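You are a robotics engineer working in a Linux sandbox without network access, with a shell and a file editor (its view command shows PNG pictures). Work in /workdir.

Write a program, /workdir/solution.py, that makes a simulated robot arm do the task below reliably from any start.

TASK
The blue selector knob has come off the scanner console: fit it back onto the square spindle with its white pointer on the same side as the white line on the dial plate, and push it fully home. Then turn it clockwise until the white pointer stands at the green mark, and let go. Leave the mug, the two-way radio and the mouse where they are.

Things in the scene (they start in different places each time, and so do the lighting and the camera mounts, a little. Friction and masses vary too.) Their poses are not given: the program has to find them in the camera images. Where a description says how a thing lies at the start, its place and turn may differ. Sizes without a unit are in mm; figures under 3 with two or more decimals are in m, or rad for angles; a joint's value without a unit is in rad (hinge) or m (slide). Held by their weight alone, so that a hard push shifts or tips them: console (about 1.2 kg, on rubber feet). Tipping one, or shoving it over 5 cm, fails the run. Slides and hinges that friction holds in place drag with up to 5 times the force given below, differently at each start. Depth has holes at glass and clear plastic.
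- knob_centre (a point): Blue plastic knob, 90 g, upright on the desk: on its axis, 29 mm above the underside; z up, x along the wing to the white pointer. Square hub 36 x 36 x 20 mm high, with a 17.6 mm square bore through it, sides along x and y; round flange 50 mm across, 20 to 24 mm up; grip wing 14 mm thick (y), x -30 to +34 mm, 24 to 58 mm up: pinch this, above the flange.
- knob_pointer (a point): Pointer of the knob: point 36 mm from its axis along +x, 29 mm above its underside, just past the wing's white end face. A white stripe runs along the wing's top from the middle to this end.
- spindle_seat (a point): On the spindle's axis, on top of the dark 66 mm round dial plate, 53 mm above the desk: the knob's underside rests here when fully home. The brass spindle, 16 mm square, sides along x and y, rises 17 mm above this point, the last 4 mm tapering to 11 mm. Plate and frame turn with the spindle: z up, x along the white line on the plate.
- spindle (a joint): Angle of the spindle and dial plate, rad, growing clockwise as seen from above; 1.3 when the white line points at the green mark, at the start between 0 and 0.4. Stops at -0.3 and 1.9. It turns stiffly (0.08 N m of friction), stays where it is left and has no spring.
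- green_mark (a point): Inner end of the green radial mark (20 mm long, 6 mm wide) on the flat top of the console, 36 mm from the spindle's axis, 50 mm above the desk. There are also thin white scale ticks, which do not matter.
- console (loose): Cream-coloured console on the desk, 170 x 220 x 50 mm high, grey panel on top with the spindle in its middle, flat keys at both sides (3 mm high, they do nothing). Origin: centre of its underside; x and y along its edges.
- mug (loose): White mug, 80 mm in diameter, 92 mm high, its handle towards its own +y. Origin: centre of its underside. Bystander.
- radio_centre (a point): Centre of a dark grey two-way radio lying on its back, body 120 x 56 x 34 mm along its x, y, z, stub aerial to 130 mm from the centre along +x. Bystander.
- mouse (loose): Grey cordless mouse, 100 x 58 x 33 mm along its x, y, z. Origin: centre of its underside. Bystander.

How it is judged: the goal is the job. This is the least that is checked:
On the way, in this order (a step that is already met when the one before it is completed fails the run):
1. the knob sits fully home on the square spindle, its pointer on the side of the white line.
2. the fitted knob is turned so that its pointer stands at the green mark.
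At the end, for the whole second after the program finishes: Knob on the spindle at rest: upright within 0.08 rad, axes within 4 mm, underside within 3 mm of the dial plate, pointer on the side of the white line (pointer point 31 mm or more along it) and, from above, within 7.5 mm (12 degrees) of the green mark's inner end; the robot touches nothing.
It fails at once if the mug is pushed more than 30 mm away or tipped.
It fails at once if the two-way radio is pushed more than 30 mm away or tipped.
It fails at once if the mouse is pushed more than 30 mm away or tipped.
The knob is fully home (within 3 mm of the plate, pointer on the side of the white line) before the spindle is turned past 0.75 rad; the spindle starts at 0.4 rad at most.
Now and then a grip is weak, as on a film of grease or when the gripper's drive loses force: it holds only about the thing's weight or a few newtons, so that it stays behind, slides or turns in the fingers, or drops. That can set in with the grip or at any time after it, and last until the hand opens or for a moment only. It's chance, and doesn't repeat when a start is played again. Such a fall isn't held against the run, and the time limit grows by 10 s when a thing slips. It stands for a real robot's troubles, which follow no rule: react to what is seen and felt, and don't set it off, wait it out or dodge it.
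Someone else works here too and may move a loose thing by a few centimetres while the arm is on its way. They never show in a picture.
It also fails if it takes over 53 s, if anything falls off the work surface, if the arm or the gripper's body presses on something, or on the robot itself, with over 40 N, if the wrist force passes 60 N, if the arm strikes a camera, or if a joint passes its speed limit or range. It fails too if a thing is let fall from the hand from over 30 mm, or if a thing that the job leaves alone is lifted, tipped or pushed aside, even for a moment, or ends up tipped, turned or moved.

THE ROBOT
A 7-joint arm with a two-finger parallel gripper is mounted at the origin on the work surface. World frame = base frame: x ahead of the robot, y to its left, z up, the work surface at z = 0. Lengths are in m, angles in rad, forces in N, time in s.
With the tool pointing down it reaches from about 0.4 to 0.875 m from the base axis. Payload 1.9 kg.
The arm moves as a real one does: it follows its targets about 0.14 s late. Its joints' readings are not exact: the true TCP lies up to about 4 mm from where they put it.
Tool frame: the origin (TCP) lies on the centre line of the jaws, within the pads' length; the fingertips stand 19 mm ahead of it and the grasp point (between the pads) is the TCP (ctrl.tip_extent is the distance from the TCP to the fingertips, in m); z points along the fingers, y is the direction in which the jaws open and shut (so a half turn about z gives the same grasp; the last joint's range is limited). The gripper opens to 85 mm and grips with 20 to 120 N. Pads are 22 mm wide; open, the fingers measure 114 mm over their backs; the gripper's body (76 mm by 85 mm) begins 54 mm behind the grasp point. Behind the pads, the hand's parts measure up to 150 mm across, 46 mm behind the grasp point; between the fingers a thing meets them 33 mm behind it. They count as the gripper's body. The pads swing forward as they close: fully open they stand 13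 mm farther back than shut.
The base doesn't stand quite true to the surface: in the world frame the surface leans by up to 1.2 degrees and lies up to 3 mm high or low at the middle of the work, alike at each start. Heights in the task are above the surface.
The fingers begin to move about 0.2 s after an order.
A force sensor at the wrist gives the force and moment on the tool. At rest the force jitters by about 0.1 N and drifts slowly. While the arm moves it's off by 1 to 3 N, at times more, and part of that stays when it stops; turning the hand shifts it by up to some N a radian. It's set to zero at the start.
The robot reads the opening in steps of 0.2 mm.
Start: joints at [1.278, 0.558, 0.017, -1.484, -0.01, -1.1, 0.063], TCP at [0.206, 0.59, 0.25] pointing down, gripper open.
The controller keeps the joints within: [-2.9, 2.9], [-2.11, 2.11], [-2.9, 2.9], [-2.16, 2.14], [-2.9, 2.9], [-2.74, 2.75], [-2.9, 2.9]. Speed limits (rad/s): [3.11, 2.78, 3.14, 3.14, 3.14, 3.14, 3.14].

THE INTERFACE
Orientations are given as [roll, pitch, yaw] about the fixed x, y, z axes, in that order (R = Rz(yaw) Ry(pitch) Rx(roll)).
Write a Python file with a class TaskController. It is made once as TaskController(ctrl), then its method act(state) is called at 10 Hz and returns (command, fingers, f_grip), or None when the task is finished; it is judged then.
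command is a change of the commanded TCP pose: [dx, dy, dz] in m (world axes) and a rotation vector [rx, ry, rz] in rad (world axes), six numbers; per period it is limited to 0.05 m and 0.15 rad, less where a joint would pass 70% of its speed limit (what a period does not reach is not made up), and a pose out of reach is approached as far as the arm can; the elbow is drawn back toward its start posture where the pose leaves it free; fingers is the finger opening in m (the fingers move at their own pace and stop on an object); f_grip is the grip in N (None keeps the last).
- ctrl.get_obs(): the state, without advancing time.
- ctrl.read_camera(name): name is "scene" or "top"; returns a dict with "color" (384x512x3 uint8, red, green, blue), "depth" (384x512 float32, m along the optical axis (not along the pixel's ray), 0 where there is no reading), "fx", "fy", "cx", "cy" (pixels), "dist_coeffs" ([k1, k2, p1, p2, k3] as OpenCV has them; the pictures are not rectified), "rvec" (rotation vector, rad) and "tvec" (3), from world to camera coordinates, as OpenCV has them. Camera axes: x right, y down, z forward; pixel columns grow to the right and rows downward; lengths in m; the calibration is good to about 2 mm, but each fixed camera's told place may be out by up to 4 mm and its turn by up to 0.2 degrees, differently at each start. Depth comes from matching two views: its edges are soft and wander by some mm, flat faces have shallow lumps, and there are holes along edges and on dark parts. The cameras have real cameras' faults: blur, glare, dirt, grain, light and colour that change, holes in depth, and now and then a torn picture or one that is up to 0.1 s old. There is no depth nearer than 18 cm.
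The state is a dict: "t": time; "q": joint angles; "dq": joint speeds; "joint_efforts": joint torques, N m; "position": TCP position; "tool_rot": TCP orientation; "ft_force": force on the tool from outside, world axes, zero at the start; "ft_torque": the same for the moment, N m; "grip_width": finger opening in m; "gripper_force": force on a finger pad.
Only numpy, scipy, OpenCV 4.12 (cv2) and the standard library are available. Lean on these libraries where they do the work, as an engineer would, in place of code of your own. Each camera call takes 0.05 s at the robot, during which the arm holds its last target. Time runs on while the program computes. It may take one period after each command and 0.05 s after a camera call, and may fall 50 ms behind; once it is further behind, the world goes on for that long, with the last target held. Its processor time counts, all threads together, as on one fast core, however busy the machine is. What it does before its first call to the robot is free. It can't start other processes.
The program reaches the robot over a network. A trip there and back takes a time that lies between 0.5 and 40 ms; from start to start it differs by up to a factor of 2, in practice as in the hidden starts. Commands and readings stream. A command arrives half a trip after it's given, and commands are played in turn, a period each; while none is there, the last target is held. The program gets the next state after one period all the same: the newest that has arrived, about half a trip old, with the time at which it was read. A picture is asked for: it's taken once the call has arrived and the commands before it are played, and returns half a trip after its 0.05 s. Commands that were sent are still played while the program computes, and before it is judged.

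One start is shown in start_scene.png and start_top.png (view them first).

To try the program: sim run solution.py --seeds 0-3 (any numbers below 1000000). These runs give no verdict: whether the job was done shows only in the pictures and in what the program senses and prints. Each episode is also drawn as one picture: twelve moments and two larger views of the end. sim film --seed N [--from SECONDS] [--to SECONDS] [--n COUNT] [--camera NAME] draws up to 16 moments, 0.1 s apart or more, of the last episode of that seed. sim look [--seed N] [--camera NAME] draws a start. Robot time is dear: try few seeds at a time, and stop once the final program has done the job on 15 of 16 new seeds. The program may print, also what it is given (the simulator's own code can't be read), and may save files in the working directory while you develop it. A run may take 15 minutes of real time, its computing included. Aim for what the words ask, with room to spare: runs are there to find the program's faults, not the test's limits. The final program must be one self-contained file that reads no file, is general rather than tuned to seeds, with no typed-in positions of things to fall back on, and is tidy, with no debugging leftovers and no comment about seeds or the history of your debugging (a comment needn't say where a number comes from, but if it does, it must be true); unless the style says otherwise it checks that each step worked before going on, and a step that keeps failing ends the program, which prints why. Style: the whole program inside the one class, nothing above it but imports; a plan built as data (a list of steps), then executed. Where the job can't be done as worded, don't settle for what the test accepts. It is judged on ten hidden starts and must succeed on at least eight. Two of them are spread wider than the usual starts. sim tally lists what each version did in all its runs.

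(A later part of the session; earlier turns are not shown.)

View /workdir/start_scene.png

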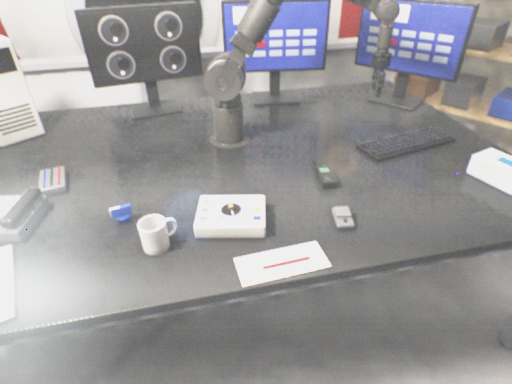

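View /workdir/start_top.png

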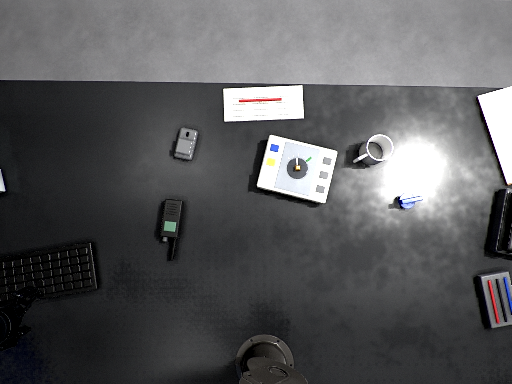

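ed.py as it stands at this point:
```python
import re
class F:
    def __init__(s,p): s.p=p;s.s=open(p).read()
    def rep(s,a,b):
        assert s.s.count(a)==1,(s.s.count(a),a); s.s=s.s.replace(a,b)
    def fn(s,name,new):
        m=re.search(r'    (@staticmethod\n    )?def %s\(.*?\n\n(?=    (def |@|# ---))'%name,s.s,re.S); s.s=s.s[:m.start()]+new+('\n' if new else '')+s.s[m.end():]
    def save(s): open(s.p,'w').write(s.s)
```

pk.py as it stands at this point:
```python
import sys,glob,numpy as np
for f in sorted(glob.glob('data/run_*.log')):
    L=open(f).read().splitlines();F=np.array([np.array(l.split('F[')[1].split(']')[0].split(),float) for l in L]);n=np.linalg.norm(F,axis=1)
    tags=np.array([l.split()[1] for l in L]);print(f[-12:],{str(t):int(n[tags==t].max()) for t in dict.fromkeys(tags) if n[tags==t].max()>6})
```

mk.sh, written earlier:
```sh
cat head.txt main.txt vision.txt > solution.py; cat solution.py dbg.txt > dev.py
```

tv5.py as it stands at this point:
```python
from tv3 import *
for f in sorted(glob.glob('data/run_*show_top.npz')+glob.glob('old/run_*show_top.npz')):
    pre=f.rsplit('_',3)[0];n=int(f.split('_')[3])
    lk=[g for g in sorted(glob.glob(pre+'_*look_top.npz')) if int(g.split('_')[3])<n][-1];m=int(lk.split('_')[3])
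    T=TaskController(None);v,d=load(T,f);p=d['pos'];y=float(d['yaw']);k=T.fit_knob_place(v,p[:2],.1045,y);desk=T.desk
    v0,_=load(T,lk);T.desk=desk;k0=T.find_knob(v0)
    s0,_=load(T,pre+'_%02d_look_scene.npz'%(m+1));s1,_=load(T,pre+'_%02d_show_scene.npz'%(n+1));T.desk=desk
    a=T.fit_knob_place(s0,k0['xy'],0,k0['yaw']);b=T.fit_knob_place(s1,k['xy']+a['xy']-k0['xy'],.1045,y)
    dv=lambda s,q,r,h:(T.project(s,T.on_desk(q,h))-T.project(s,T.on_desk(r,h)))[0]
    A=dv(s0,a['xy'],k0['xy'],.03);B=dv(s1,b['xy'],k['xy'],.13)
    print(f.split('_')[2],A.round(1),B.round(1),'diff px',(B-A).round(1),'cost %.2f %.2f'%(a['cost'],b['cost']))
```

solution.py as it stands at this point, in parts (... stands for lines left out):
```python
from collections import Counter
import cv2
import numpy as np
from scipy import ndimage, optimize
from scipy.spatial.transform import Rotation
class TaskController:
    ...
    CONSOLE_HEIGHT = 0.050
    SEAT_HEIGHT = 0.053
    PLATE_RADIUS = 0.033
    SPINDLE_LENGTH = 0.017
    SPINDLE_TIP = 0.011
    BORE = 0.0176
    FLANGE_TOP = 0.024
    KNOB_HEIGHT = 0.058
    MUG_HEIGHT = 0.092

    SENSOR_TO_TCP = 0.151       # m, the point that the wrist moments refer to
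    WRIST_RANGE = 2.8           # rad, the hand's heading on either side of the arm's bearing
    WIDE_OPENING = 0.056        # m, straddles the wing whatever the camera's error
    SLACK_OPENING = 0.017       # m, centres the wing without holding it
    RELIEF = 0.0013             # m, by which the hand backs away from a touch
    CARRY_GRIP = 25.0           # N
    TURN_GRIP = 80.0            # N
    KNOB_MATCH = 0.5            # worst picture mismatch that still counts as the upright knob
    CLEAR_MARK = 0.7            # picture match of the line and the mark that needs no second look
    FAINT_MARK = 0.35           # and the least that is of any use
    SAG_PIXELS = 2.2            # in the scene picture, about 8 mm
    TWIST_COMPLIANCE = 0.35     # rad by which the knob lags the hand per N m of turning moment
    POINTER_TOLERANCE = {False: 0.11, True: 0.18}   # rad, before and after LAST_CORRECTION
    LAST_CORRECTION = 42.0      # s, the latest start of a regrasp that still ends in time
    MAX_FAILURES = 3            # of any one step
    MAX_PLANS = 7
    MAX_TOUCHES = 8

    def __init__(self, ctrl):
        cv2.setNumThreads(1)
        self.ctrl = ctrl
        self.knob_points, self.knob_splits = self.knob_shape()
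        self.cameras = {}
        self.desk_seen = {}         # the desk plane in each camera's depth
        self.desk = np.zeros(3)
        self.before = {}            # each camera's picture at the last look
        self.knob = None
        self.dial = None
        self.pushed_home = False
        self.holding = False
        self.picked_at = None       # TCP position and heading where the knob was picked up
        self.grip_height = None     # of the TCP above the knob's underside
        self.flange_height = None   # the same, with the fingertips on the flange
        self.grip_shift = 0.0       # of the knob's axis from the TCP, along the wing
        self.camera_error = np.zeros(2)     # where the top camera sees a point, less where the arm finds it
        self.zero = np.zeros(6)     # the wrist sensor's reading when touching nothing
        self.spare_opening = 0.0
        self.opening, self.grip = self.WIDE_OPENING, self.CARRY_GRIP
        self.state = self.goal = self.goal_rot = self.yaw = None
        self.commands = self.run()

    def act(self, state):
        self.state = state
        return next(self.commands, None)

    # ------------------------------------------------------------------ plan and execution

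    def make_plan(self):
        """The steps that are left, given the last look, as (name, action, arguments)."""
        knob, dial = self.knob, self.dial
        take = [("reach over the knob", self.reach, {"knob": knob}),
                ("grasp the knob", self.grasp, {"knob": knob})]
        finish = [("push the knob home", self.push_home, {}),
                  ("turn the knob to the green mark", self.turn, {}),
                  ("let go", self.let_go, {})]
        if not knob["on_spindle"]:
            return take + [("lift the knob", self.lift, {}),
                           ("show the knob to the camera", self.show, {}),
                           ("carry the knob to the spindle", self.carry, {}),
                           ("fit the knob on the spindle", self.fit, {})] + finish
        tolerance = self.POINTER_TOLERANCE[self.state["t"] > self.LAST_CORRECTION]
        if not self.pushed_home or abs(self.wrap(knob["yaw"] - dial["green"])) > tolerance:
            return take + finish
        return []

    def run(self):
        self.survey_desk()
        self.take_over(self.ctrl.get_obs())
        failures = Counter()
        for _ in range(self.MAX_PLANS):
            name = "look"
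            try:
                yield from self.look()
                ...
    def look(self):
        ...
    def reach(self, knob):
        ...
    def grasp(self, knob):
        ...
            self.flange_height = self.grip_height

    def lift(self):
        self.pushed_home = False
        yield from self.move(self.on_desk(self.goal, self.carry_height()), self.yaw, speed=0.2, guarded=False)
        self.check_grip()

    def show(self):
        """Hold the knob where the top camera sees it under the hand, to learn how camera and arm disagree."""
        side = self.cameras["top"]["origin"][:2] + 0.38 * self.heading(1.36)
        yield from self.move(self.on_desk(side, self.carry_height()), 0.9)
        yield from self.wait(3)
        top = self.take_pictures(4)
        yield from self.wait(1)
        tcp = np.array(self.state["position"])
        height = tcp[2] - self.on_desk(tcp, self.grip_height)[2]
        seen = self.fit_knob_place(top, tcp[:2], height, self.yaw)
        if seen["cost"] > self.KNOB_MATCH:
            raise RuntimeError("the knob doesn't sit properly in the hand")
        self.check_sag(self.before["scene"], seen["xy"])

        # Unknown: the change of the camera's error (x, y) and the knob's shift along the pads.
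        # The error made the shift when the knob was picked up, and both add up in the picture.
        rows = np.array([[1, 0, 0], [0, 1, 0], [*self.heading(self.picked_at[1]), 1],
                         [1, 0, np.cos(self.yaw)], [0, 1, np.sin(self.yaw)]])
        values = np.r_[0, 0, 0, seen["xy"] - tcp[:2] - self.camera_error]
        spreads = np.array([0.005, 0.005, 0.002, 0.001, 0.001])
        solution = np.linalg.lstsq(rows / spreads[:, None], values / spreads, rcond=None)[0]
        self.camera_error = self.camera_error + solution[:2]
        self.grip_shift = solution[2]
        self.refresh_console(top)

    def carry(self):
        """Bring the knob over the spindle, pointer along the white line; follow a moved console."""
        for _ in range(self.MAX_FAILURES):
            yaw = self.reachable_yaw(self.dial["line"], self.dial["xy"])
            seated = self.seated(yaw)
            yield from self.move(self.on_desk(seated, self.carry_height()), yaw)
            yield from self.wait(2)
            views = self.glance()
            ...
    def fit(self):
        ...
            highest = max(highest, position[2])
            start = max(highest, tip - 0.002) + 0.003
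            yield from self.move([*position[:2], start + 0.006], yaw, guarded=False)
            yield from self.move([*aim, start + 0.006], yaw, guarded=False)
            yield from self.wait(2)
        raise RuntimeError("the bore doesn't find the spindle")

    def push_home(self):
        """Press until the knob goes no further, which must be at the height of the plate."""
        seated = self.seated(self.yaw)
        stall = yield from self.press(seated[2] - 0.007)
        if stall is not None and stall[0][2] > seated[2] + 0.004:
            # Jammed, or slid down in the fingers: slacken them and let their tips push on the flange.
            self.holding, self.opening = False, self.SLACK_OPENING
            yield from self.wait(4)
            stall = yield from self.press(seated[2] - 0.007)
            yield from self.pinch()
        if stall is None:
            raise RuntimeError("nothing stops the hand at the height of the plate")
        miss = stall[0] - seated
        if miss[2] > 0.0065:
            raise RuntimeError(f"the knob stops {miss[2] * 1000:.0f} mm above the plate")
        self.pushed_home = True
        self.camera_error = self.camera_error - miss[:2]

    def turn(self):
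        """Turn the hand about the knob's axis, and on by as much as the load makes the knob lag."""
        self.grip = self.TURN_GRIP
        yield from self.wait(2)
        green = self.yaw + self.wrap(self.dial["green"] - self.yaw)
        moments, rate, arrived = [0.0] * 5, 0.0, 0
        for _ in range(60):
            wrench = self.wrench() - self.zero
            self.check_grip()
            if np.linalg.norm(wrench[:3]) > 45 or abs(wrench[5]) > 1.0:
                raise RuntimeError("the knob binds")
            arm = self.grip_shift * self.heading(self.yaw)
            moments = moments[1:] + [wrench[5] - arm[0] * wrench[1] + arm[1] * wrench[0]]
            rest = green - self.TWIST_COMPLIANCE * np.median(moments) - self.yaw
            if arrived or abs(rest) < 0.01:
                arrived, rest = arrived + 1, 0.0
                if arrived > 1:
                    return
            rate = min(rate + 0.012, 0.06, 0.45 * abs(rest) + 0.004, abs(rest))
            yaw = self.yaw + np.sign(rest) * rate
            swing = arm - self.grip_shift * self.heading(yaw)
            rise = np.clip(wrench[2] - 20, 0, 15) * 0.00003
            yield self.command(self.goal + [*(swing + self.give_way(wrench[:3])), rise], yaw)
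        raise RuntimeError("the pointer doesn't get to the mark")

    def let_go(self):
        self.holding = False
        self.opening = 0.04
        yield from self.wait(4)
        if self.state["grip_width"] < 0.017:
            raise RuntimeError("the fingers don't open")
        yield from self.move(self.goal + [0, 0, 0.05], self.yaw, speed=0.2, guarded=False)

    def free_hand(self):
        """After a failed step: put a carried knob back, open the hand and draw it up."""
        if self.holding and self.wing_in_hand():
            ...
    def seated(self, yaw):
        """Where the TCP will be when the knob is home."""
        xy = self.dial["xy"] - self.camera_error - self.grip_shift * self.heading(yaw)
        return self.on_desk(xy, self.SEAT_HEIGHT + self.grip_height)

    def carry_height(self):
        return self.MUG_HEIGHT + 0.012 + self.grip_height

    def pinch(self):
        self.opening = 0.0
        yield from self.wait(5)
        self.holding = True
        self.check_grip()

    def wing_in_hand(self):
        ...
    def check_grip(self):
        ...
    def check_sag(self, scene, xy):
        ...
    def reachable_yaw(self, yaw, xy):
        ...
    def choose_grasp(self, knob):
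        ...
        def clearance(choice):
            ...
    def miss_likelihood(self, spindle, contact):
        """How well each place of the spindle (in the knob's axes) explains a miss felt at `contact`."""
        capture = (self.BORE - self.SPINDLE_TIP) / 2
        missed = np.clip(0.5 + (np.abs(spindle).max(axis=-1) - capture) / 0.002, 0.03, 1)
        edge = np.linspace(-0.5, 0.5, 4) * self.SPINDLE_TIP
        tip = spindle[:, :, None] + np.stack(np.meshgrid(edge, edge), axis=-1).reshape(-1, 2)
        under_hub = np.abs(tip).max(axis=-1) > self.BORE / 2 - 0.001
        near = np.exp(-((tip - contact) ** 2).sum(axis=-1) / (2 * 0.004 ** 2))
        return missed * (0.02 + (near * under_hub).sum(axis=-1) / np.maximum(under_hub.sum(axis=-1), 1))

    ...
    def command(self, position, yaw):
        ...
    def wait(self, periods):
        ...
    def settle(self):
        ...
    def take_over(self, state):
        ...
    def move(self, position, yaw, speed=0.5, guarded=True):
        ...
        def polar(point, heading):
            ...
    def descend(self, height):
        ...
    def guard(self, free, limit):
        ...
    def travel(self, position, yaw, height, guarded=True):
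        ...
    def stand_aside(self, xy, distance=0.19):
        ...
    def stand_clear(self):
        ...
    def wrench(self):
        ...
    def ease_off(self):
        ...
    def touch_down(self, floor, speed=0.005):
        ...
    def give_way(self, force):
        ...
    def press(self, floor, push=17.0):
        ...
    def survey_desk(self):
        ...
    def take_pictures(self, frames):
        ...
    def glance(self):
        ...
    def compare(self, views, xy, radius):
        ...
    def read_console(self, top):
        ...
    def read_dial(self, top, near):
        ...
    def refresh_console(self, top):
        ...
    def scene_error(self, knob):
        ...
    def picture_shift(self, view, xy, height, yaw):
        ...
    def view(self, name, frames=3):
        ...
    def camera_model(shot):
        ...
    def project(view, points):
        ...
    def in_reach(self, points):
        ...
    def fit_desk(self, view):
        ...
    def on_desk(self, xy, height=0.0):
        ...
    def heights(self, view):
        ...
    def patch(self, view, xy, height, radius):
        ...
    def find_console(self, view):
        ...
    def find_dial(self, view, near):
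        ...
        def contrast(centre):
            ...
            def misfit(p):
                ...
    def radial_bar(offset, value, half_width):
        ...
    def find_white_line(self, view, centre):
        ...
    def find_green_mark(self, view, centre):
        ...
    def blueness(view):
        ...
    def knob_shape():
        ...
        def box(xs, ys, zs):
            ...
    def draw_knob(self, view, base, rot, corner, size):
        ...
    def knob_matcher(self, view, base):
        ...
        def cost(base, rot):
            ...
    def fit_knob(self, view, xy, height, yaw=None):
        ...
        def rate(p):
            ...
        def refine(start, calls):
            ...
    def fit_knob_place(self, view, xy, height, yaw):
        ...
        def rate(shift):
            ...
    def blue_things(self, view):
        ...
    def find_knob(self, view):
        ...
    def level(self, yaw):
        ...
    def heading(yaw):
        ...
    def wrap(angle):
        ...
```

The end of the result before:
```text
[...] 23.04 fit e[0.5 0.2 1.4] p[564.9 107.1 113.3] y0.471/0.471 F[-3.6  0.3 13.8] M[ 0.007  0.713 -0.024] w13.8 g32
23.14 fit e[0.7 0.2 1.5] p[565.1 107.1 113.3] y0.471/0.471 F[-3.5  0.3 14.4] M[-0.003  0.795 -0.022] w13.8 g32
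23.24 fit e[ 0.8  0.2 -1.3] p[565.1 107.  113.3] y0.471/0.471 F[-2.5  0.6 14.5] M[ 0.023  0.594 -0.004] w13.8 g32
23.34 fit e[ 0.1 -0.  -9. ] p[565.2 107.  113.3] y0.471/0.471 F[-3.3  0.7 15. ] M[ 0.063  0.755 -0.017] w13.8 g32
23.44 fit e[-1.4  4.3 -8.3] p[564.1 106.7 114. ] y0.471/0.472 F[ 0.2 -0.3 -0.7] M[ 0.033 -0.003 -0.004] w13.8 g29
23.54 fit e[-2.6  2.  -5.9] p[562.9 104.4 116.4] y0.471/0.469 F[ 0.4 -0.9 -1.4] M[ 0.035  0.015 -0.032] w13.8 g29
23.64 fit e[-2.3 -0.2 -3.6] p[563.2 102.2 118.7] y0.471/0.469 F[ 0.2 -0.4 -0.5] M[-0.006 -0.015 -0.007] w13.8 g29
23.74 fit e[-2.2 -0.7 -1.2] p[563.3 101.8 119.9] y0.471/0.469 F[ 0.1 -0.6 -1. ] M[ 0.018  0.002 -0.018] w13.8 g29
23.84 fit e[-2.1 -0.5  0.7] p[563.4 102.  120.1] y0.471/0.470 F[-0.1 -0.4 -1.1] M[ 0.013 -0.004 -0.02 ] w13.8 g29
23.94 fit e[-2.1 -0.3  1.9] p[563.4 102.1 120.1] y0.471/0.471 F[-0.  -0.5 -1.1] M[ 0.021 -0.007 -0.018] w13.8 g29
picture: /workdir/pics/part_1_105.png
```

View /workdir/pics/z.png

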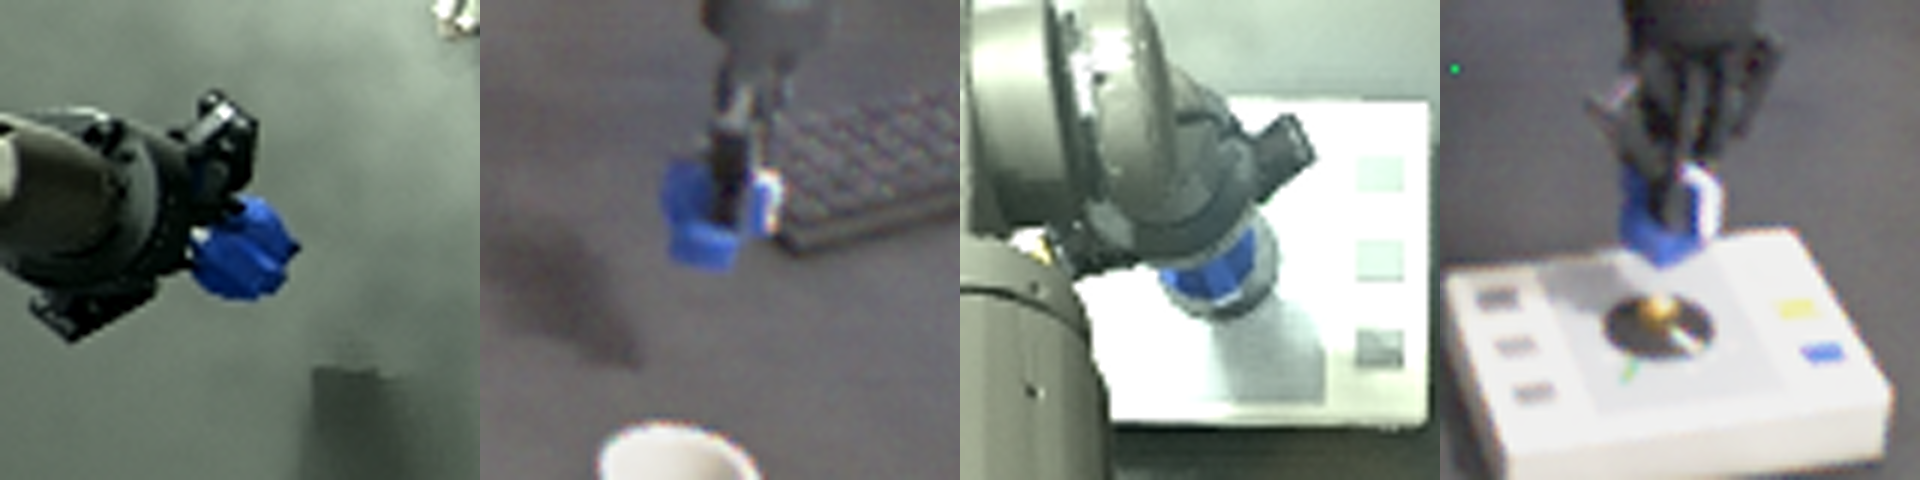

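```bash
cd /workdir; python3 - <<'E'
from ed import F
m=F('main.txt')
m.fn('make_plan','''    def make_plan(self):
        """The steps that are left, given the last look, as (name, action, arguments)."""
        knob = self.knob
        approach = [("reach over the knob", self.reach, {"knob": knob}),
                    ("straddle the wing", self.straddle, {"knob": knob})]
        mount = [("grasp the knob", self.grasp, {"knob": knob}),
                 ("lift the knob", self.lift, {}),
                 ("show the knob to the camera", self.show, {}),
                 ("carry the knob to the spindle", self.carry, {}),
                 ("fit the knob on the spindle", self.fit, {})]
        finish = [("push the knob home", self.push_home, {}),
                  ("take a firm grip", self.regrip, {}),
                  ("turn the knob to the green mark", self.turn, {}),
                  ("let go", self.let_go, {})]
        if not knob["on_spindle"]:
            return approach + mount + finish
        tolerance = self.POINTER_TOLERANCE[self.state["t"] > self.LAST_CORRECTION]
        if not self.pushed_home or abs(self.wrap(knob["yaw"] - self.dial["green"])) > tolerance:
            return approach + finish
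        return []
''')
m.fn('grasp','''    def straddle(self, knob):
        """Come down on both sides of the wing, feeling the way if it is tight, and centre it between the pads."""
        on_flange = self.on_desk(self.goal, knob["height"] + self.FLANGE_TOP + self.ctrl.tip_extent)
        if self.opening < self.WIDE_OPENING:
            yield from self.descend(on_flange[2] + 0.038)
            if (yield from self.touch_down(on_flange[2] + 0.019, 0.007)):
                self.spare_opening += 0.012
                raise RuntimeError("a finger came down on something")
        yield from self.move(on_flange + [0, 0, max(knob["shortfall"], 0.008)], self.yaw, speed=0.05)
        yield from self.slacken(self.SLACK_OPENING)
        self.zero = self.wrench()
        self.grip_height, self.grip_shift = self.flange_height, 0.0

    def grasp(self, knob):
        """Feel for the flange with the fingertips, and pinch the wing just above it."""
        underside = self.on_desk(self.goal, knob["height"])[2]
        floor = underside + self.FLANGE_TOP + self.ctrl.tip_extent - 0.012
        if not knob["shortfall"] and not (yield from self.touch_down(floor)):
            raise RuntimeError("the fingertips didn't meet the flange")
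        yield from self.pinch()
        self.picked_at = self.goal.copy(), self.yaw
        self.grip_height = self.state["position"][2] - underside
        if not knob["shortfall"] and knob["height"] == 0:
            self.flange_height = self.grip_height
''')
m.rep('''self.flange_height = None   # the same, with the fingertips on the flange''','''self.flange_height = self.FLANGE_TOP + ctrl.tip_extent     # the same, with the fingertips on the flange''')
m.fn('show','''    def show(self):
        """Hold the knob where the top camera sees it under the hand, to learn how camera and arm disagree.

        Unknown are the change of the camera's error (x, y) and the knob's shift along the pads. The error
        made the shift at the pick-up, and the two add up in a picture; only a turn of the hand tells them
        apart, so a second heading is used unless the pick-up's is already far from the first.
        """
        place = self.cameras["top"]["origin"][:2] + self.SHOW_DISTANCE * self.heading(self.SHOW_BEARING)
        equations = [([1, 0, 0, 0], 0.005), ([0, 1, 0, 0], 0.005), ([*self.heading(self.yaw), 1, 0], 0.002)]
        for slant in (0.46, -0.46) if self.yaw > self.SHOW_BEARING - 1.8 else (-0.46,):
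            yield from self.move(self.on_desk(place, self.carry_height()), self.SHOW_BEARING + slant)
            yield from self.wait(4)
            top = self.view("top", 4)
            yield from self.wait(1)
            tcp = np.array(self.state["position"])
            seen = self.fit_knob_place(top, tcp[:2], tcp[2] - self.on_desk(tcp, self.grip_height)[2], self.yaw)
            if seen["cost"] > self.KNOB_MATCH:
                raise RuntimeError("the knob doesn't sit properly in the hand")
            dx, dy = seen["xy"] - tcp[:2] - self.camera_error
            equations += [([1, 0, np.cos(self.yaw), dx], 0.001), ([0, 1, np.sin(self.yaw), dy], 0.001)]
        self.before = {"top": top, "scene": self.view("scene", 2)}
        self.check_sag(self.before["scene"], seen["xy"])
        system = np.array([np.divide(row, spread) for row, spread in equations])
        solution = np.linalg.lstsq(system[:, :3], system[:, 3], rcond=None)[0]
        self.camera_error = self.camera_error + solution[:2]
        self.grip_shift = solution[2]
        self.refresh_console(top)
''')
m.rep('''    CARRY_GRIP =''','''    SHOW_DISTANCE = 0.38        # m from below the top camera, and
    SHOW_BEARING = 1.36         # rad, the side on which the arm leaves the held knob in its sight
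    CARRY_GRIP =''')
m.fn('push_home','''    def push_home(self):
        """Press until the knob goes no further, which must be at the height of the plate."""
        seated = self.seated(self.yaw)
        stall = yield from self.press(seated[2] - 0.007)
        if self.holding and stall is not None and stall[0][2] > seated[2] + 0.004:
            # Jammed, or slid down in the fingers: slacken them and let their tips push on the flange.
            yield from self.slacken(self.SLACK_OPENING)
            self.grip_height = self.flange_height
            seated = self.seated(self.yaw)
            stall = yield from self.press(seated[2] - 0.007)
        if stall is None:
            raise RuntimeError("nothing stops the hand at the height of the plate")
        miss = stall[0] - seated
        if miss[2] > 0.0065:
            raise RuntimeError(f"the knob stops {miss[2] * 1000:.0f} mm above the plate")
        self.pushed_home = True
        self.camera_error = self.camera_error - miss[:2]

    def regrip(self):
        """Shed the load of the push, and pinch hard with the fingertips clear of the flange."""
        clear = [*self.state["position"][:2], self.goal[2] + 0.003]
        self.grip = self.TURN_GRIP
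        for _ in range(self.MAX_FAILURES):
            yield from self.slacken(0.023, 3)
            yield from self.move(clear, self.yaw, guarded=False)
            yield from self.wait(2)
            self.zero = self.wrench()
            yield from self.pinch()
            if self.state["gripper_force"] > 0.5 * self.TURN_GRIP:
                return
        raise RuntimeError("the grip stays weak")
''')
m.rep('''        self.grip = self.TURN_GRIP
        yield from self.wait(2)
''','''        yield self.command(self.goal + [0, 0, 0.0007], self.yaw)
''')
m.rep('''    def pinch(self):''','''    def slacken(self, opening, periods=5):
        self.holding, self.opening = False, opening
        yield from self.wait(periods)

    def pinch(self):''')
m.fn('let_go','''    def let_go(self):
        yield from self.slacken(0.04, 4)
        if self.state["grip_width"] < self.SLACK_OPENING:
            raise RuntimeError("the fingers don't open")
        yield from self.move(self.goal + [0, 0, 0.05], self.yaw, speed=0.2, guarded=False)
''')
m.rep('''        self.holding = False
        self.opening = max(self.opening, 0.034)
        yield from self.wait(4)
''','''        yield from self.slacken(max(self.opening, 0.034), 4)
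''')
m.rep('''        near = np.exp(-((tip - contact) ** 2).sum(axis=-1) / (2 * 0.004 ** 2))
        return missed * (0.02 +''','''        near = np.exp(-0.5 * (((tip - contact) / [0.0055, 0.004]) ** 2).sum(axis=-1))
        return missed * (0.04 +''')
m.rep('MAX_TOUCHES = 8','MAX_TOUCHES = 10')
m.rep('TWIST_COMPLIANCE = 0.35 ','TWIST_COMPLIANCE = 0.3  ')
m.save()
d=F('dbg.txt')
d.rep('reach grasp lift','reach straddle grasp regrip lift')
d.rep("                    if x:","                    if n=='turn': x='Mz %.2f hand-green %.1f'%(s.wrench()[5]-s.zero[5],np.degrees(s.wrap(s.yaw-s.dial['green'])))\n                    if x:")
d.rep("x='knob %s yaw","x=('ERR %.1f '%np.degrees(s.wrap(s.knob['yaw']-s.dial['green'])) if s.knob['on_spindle'] else '')+'knob %s yaw")
d.save()
t=F('tv3.py');t.s=t.s.replace('TaskController(None)','mk()').replace("def load(","import types\ndef mk(): return TaskController(types.SimpleNamespace(tip_extent=.019))\ndef load(");t.save()
E
sed -i 's/TaskController(None)/mk()/' tv4.py tv5.py; sh mk.sh; mv data/run_* old; sim run dev.py --seeds 102,104,105,106,107,108 | grep -v drawn; python3 pk.py
```

```text
seed 102: ran (35.83 s)
  peaks (forces smoothed over 0.04 s; joint_speed as a share of its limit): {'wrist_N': 30.25, 'joint_speed': 0.34}; upsets: ['knob was moved 26 mm at 3.3 s']
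  printed:
    data/run_1799222725960_15621
    0.0 look knob [ 376.  -334.5] yaw 48.4 cost 0.11 top 48 | dial [574.9 128.4] line 13.5 green 316.0
    4.5 s: step 'reach over the knob' failed: the knob or a neighbour has been moved
    6.9 look knob [ 351.3 -327.1] yaw 48.4 cost 0.12 top 51 | dial [574.8 128.4] line 13.5 green 316.0
    9.1 reach open 0.056 short 0.000 relyaw 1.59
    13.5 grasp gh 43.8
       held [ 7.  -2.2] cost 0.08 h 0.1041
       held [ 0.9 -1. ] cost 0.09 h 0.1045
    19.6 show e [5.1 4.1] g -6.5
    21.0 carry px [-1.1, -1.3, -1.1, None]
    28.5 push_home off [-0.9  0.3 -1.3] dyaw 0.0
    32.0 turn Mz 0.22 hand-green -5.1
    34.0 look ERR -1.1 knob [573.3 126. ] yaw -45.1 cost 0.12 top 102 | dial [573.3 126. ] line 13.5 green 316.0
    Done: the knob is home and its pointer stands at the green mark.
seed 104: ran (48.77 s, 0.05 s of it while the program computed)
  peaks (forces smoothed over 0.04 s; joint_speed as a share of its limit): {'wrist_N': 22.89, 'joint_speed': 0.45}
  printed:
    data/run_1799222726016_15623
    0.0 look knob [512.4 382.1] yaw 135.8 cost 0.12 top 52 | dial [564.8  72.3] line 15.0 green 310.0
    3.0 reach open 0.056 short 0.000 relyaw 1.73
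    7.0 grasp gh 46.1
       held [-2.8 -1.5] cost 0.08 h 0.1052
       held [-6.5 -2.1] cost 0.08 h 0.1045
    11.7 show e [-3.9  1.6] g -3.9
    13.2 carry px [0.7, 1.2, None]
       miss 16.9 at [ 0.4 -0.1 15.6] cop [-9.9  2. ]
    22.2 push_home off [-3.9  0.5 -0.5] dyaw 0.0
    25.8 turn Mz 0.14 hand-green -2.2
    27.8 look ERR 8.5 knob [566.9  69.9] yaw -41.5 cost 0.10 top 103 | dial [566.9  69.9] line 15.0 green 310.0
    29.6 reach open 0.056 short 0.000 relyaw -0.85
    33.5 push_home off [ 0.4  0.5 -1. ] dyaw -56.5
    35.4 turn Mz 0.04 hand-green -0.2
    37.4 look ERR 7.3 knob [565.9  67.7] yaw -42.7 cost 0.10 top 103 | dial [565.9  67.7] line 15.0 green 310.0
    39.2 reach open 0.056 short 0.000 relyaw -0.86
    43.1 push_home off [-0.1  0.1 -1. ] dyaw -57.7
    45.0 turn Mz 0.02 hand-green 0.0
    47.0 look ERR 0.4 knob [564.4  67.8] yaw -49.6 cost 0.10 top 103 | dial [564.4  67.8] line 15.0 green 310.0
    Done: the knob is home and its pointer stands at the green mark.
seed 105: ran (34.28 s)
  peaks (forces smoothed over 0.04 s; joint_speed as a share of its limit): {'wrist_N': 25.09, 'joint_speed': 0.34}; upsets: ['knob was moved 29 mm at 2.5 s']
  printed:
    data/run_1799222725877_15620
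    0.0 look knob [440.6 316.5] yaw 62.5 cost 0.08 top 50 | dial [569.7 108. ] line 27.0 green 323.0
    3.6 s: step 'reach over the knob' failed: the knob or a neighbour has been moved
    6.2 look knob [463.2 335.6] yaw 63.0 cost 0.08 top 47 | dial [569.7 108. ] line 27.0 green 323.0
    9.1 reach open 0.056 short 0.000 relyaw 0.47
    13.9 grasp gh 41.7
       held [13.2 -2.9] cost 0.12 h 0.1042
       held [ 0.2 -0.7] cost 0.12 h 0.1040
    18.6 show e [ 9.1 10. ] g -13.6
    20.0 carry px [-1.8, -1.9, -1.5, -0.9]
    26.9 push_home off [0.9 1.1 0.3] dyaw 0.0
    30.5 turn Mz 0.25 hand-green -3.7
    32.5 look ERR 0.3 knob [573.  106.4] yaw -36.7 cost 0.08 top 103 | dial [573.  106.4] line 27.0 green 323.0
    Done: the knob is home and its pointer stands at the green mark.
seed 106: ran (28.62 s)
  peaks (forces smoothed over 0.04 s; joint_speed as a share of its limit): {'wrist_N': 28.07, 'joint_speed': 0.44}
  printed:
    data/run_1799222726043_15619
    0.0 look knob [505.  280.8] yaw 114.3 cost 0.09 top 49 | dial [541.9 -83. ] line 14.5 green 321.5
    3.0 reach open 0.056 short 0.000 relyaw 1.49
    7.9 grasp gh 41.2
       held [3.  1.5] cost 0.16 h 0.1042
       held [4.3 2.9] cost 0.23 h 0.1044
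    12.4 show e [3.4 1.1] g 1.1
    14.3 carry px [-0.7, -0.7, 0.0]
    21.5 push_home off [ 0.8  2.  -0.1] dyaw 0.0
    24.8 turn Mz 0.19 hand-green -3.1
    26.8 look ERR 2.6 knob [543.5 -85.1] yaw -35.9 cost 0.11 top 99 | dial [543.5 -85.1] line 14.5 green 321.5
    Done: the knob is home and its pointer stands at the green mark.
seed 107: ran (38.74 s, 0.06 s of it while the program computed)
  peaks (forces smoothed over 0.04 s; joint_speed as a share of its limit): {'wrist_N': 20.72, 'joint_speed': 0.24}
  printed:
    data/run_1799222759590_21871
    0.0 look knob [ 437.7 -447.5] yaw -109.7 cost 0.10 top 48 | dial [625.9 112.3] line 34.0 green 331.0
    4.6 reach open 0.056 short 0.000 relyaw -1.12
    8.9 grasp gh 45.3
       held [-0.6 -9.2] cost 0.09 h 0.1039
    13.2 show e [ 2.2 -5.4] g -4.6
    14.7 carry px [0.1, 0.3, 0.6]
    21.6 push_home off [0.2 0.3 0.5] dyaw 0.0
    25.2 turn Mz 0.15 hand-green -2.3
    27.2 look ERR 6.5 knob [630. 115.] yaw -23.0 cost 0.12 top 102 | dial [630. 115.] line 33.5 green 330.5
    29.0 reach open 0.056 short 0.000 relyaw -0.58
    33.1 push_home off [ 0.3  0.2 -0.9] dyaw -56.5
    34.9 turn Mz 0.01 hand-green -0.0
    36.9 look ERR 3.9 knob [628.1 114.8] yaw -25.6 cost 0.12 top 101 | dial [628.1 114.8] line 33.5 green 330.5
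    Done: the knob is home and its pointer stands at the green mark.
seed 108: ran (35.58 s, 0.1 s of it while the program computed)
  peaks (forces smoothed over 0.04 s; joint_speed as a share of its limit): {'wrist_N': 26.68, 'joint_speed': 0.33}; upsets: ['knob was moved 27 mm at 3.0 s']
  printed:
    data/run_1799222768379_23153
    0.0 look knob [ 534.8 -227.4] yaw 14.5 cost 0.12 top 49 | dial [568.8  90.4] line 25.5 green 318.0
    4.1 s: step 'reach over the knob' failed: the knob or a neighbour has been moved
    6.8 look knob [ 520.  -248.9] yaw 14.4 cost 0.12 top 50 | dial [568.8  90.4] line 25.5 green 318.0
    9.2 reach open 0.056 short 0.000 relyaw 0.70
    14.1 grasp gh 41.6
       held [ 4.8 -2.4] cost 0.11 h 0.1042
       held [ 2.4 -4.7] cost 0.09 h 0.1036
    19.8 show e [ 3.9 -1.4] g -2.5
    21.3 carry px [-0.6, -0.8, 0.3, -0.3]
    27.9 push_home off [0.4 0.  0.6] dyaw 0.0
    31.7 turn Mz 0.35 hand-green -5.7
    33.7 look ERR 3.7 knob [570.4  90.2] yaw -38.3 cost 0.11 top 103 | dial [570.4  90.2] line 25.5 green 318.0
    Done: the knob is home and its pointer stands at the green mark.
6 run
77_15620.log {'grasp': 22, 'lift': 22, 'fit': 12, 'push_home': 18, 'regrip': 24, 'let_go': 8}
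60_15621.log {'grasp': 30, 'lift': 30, 'fit': 10, 'push_home': 17, 'regrip': 23, 'turn': 9, 'let_go': 7}
16_15623.log {'grasp': 8, 'fit': 15, 'push_home': 19, 'regrip': 23, 'turn': 11, 'let_go': 6}
43_15619.log {'grasp': 10, 'fit': 11, 'push_home': 20, 'regrip': 27, 'turn': 6, 'let_go': 7}
90_21871.log {'grasp': 7, 'fit': 9, 'push_home': 18, 'regrip': 22, 'turn': 15, 'let_go': 9}
79_23153.log {'grasp': 25, 'lift': 23, 'push_home': 19, 'regrip': 26, 'let_go': 13}
```

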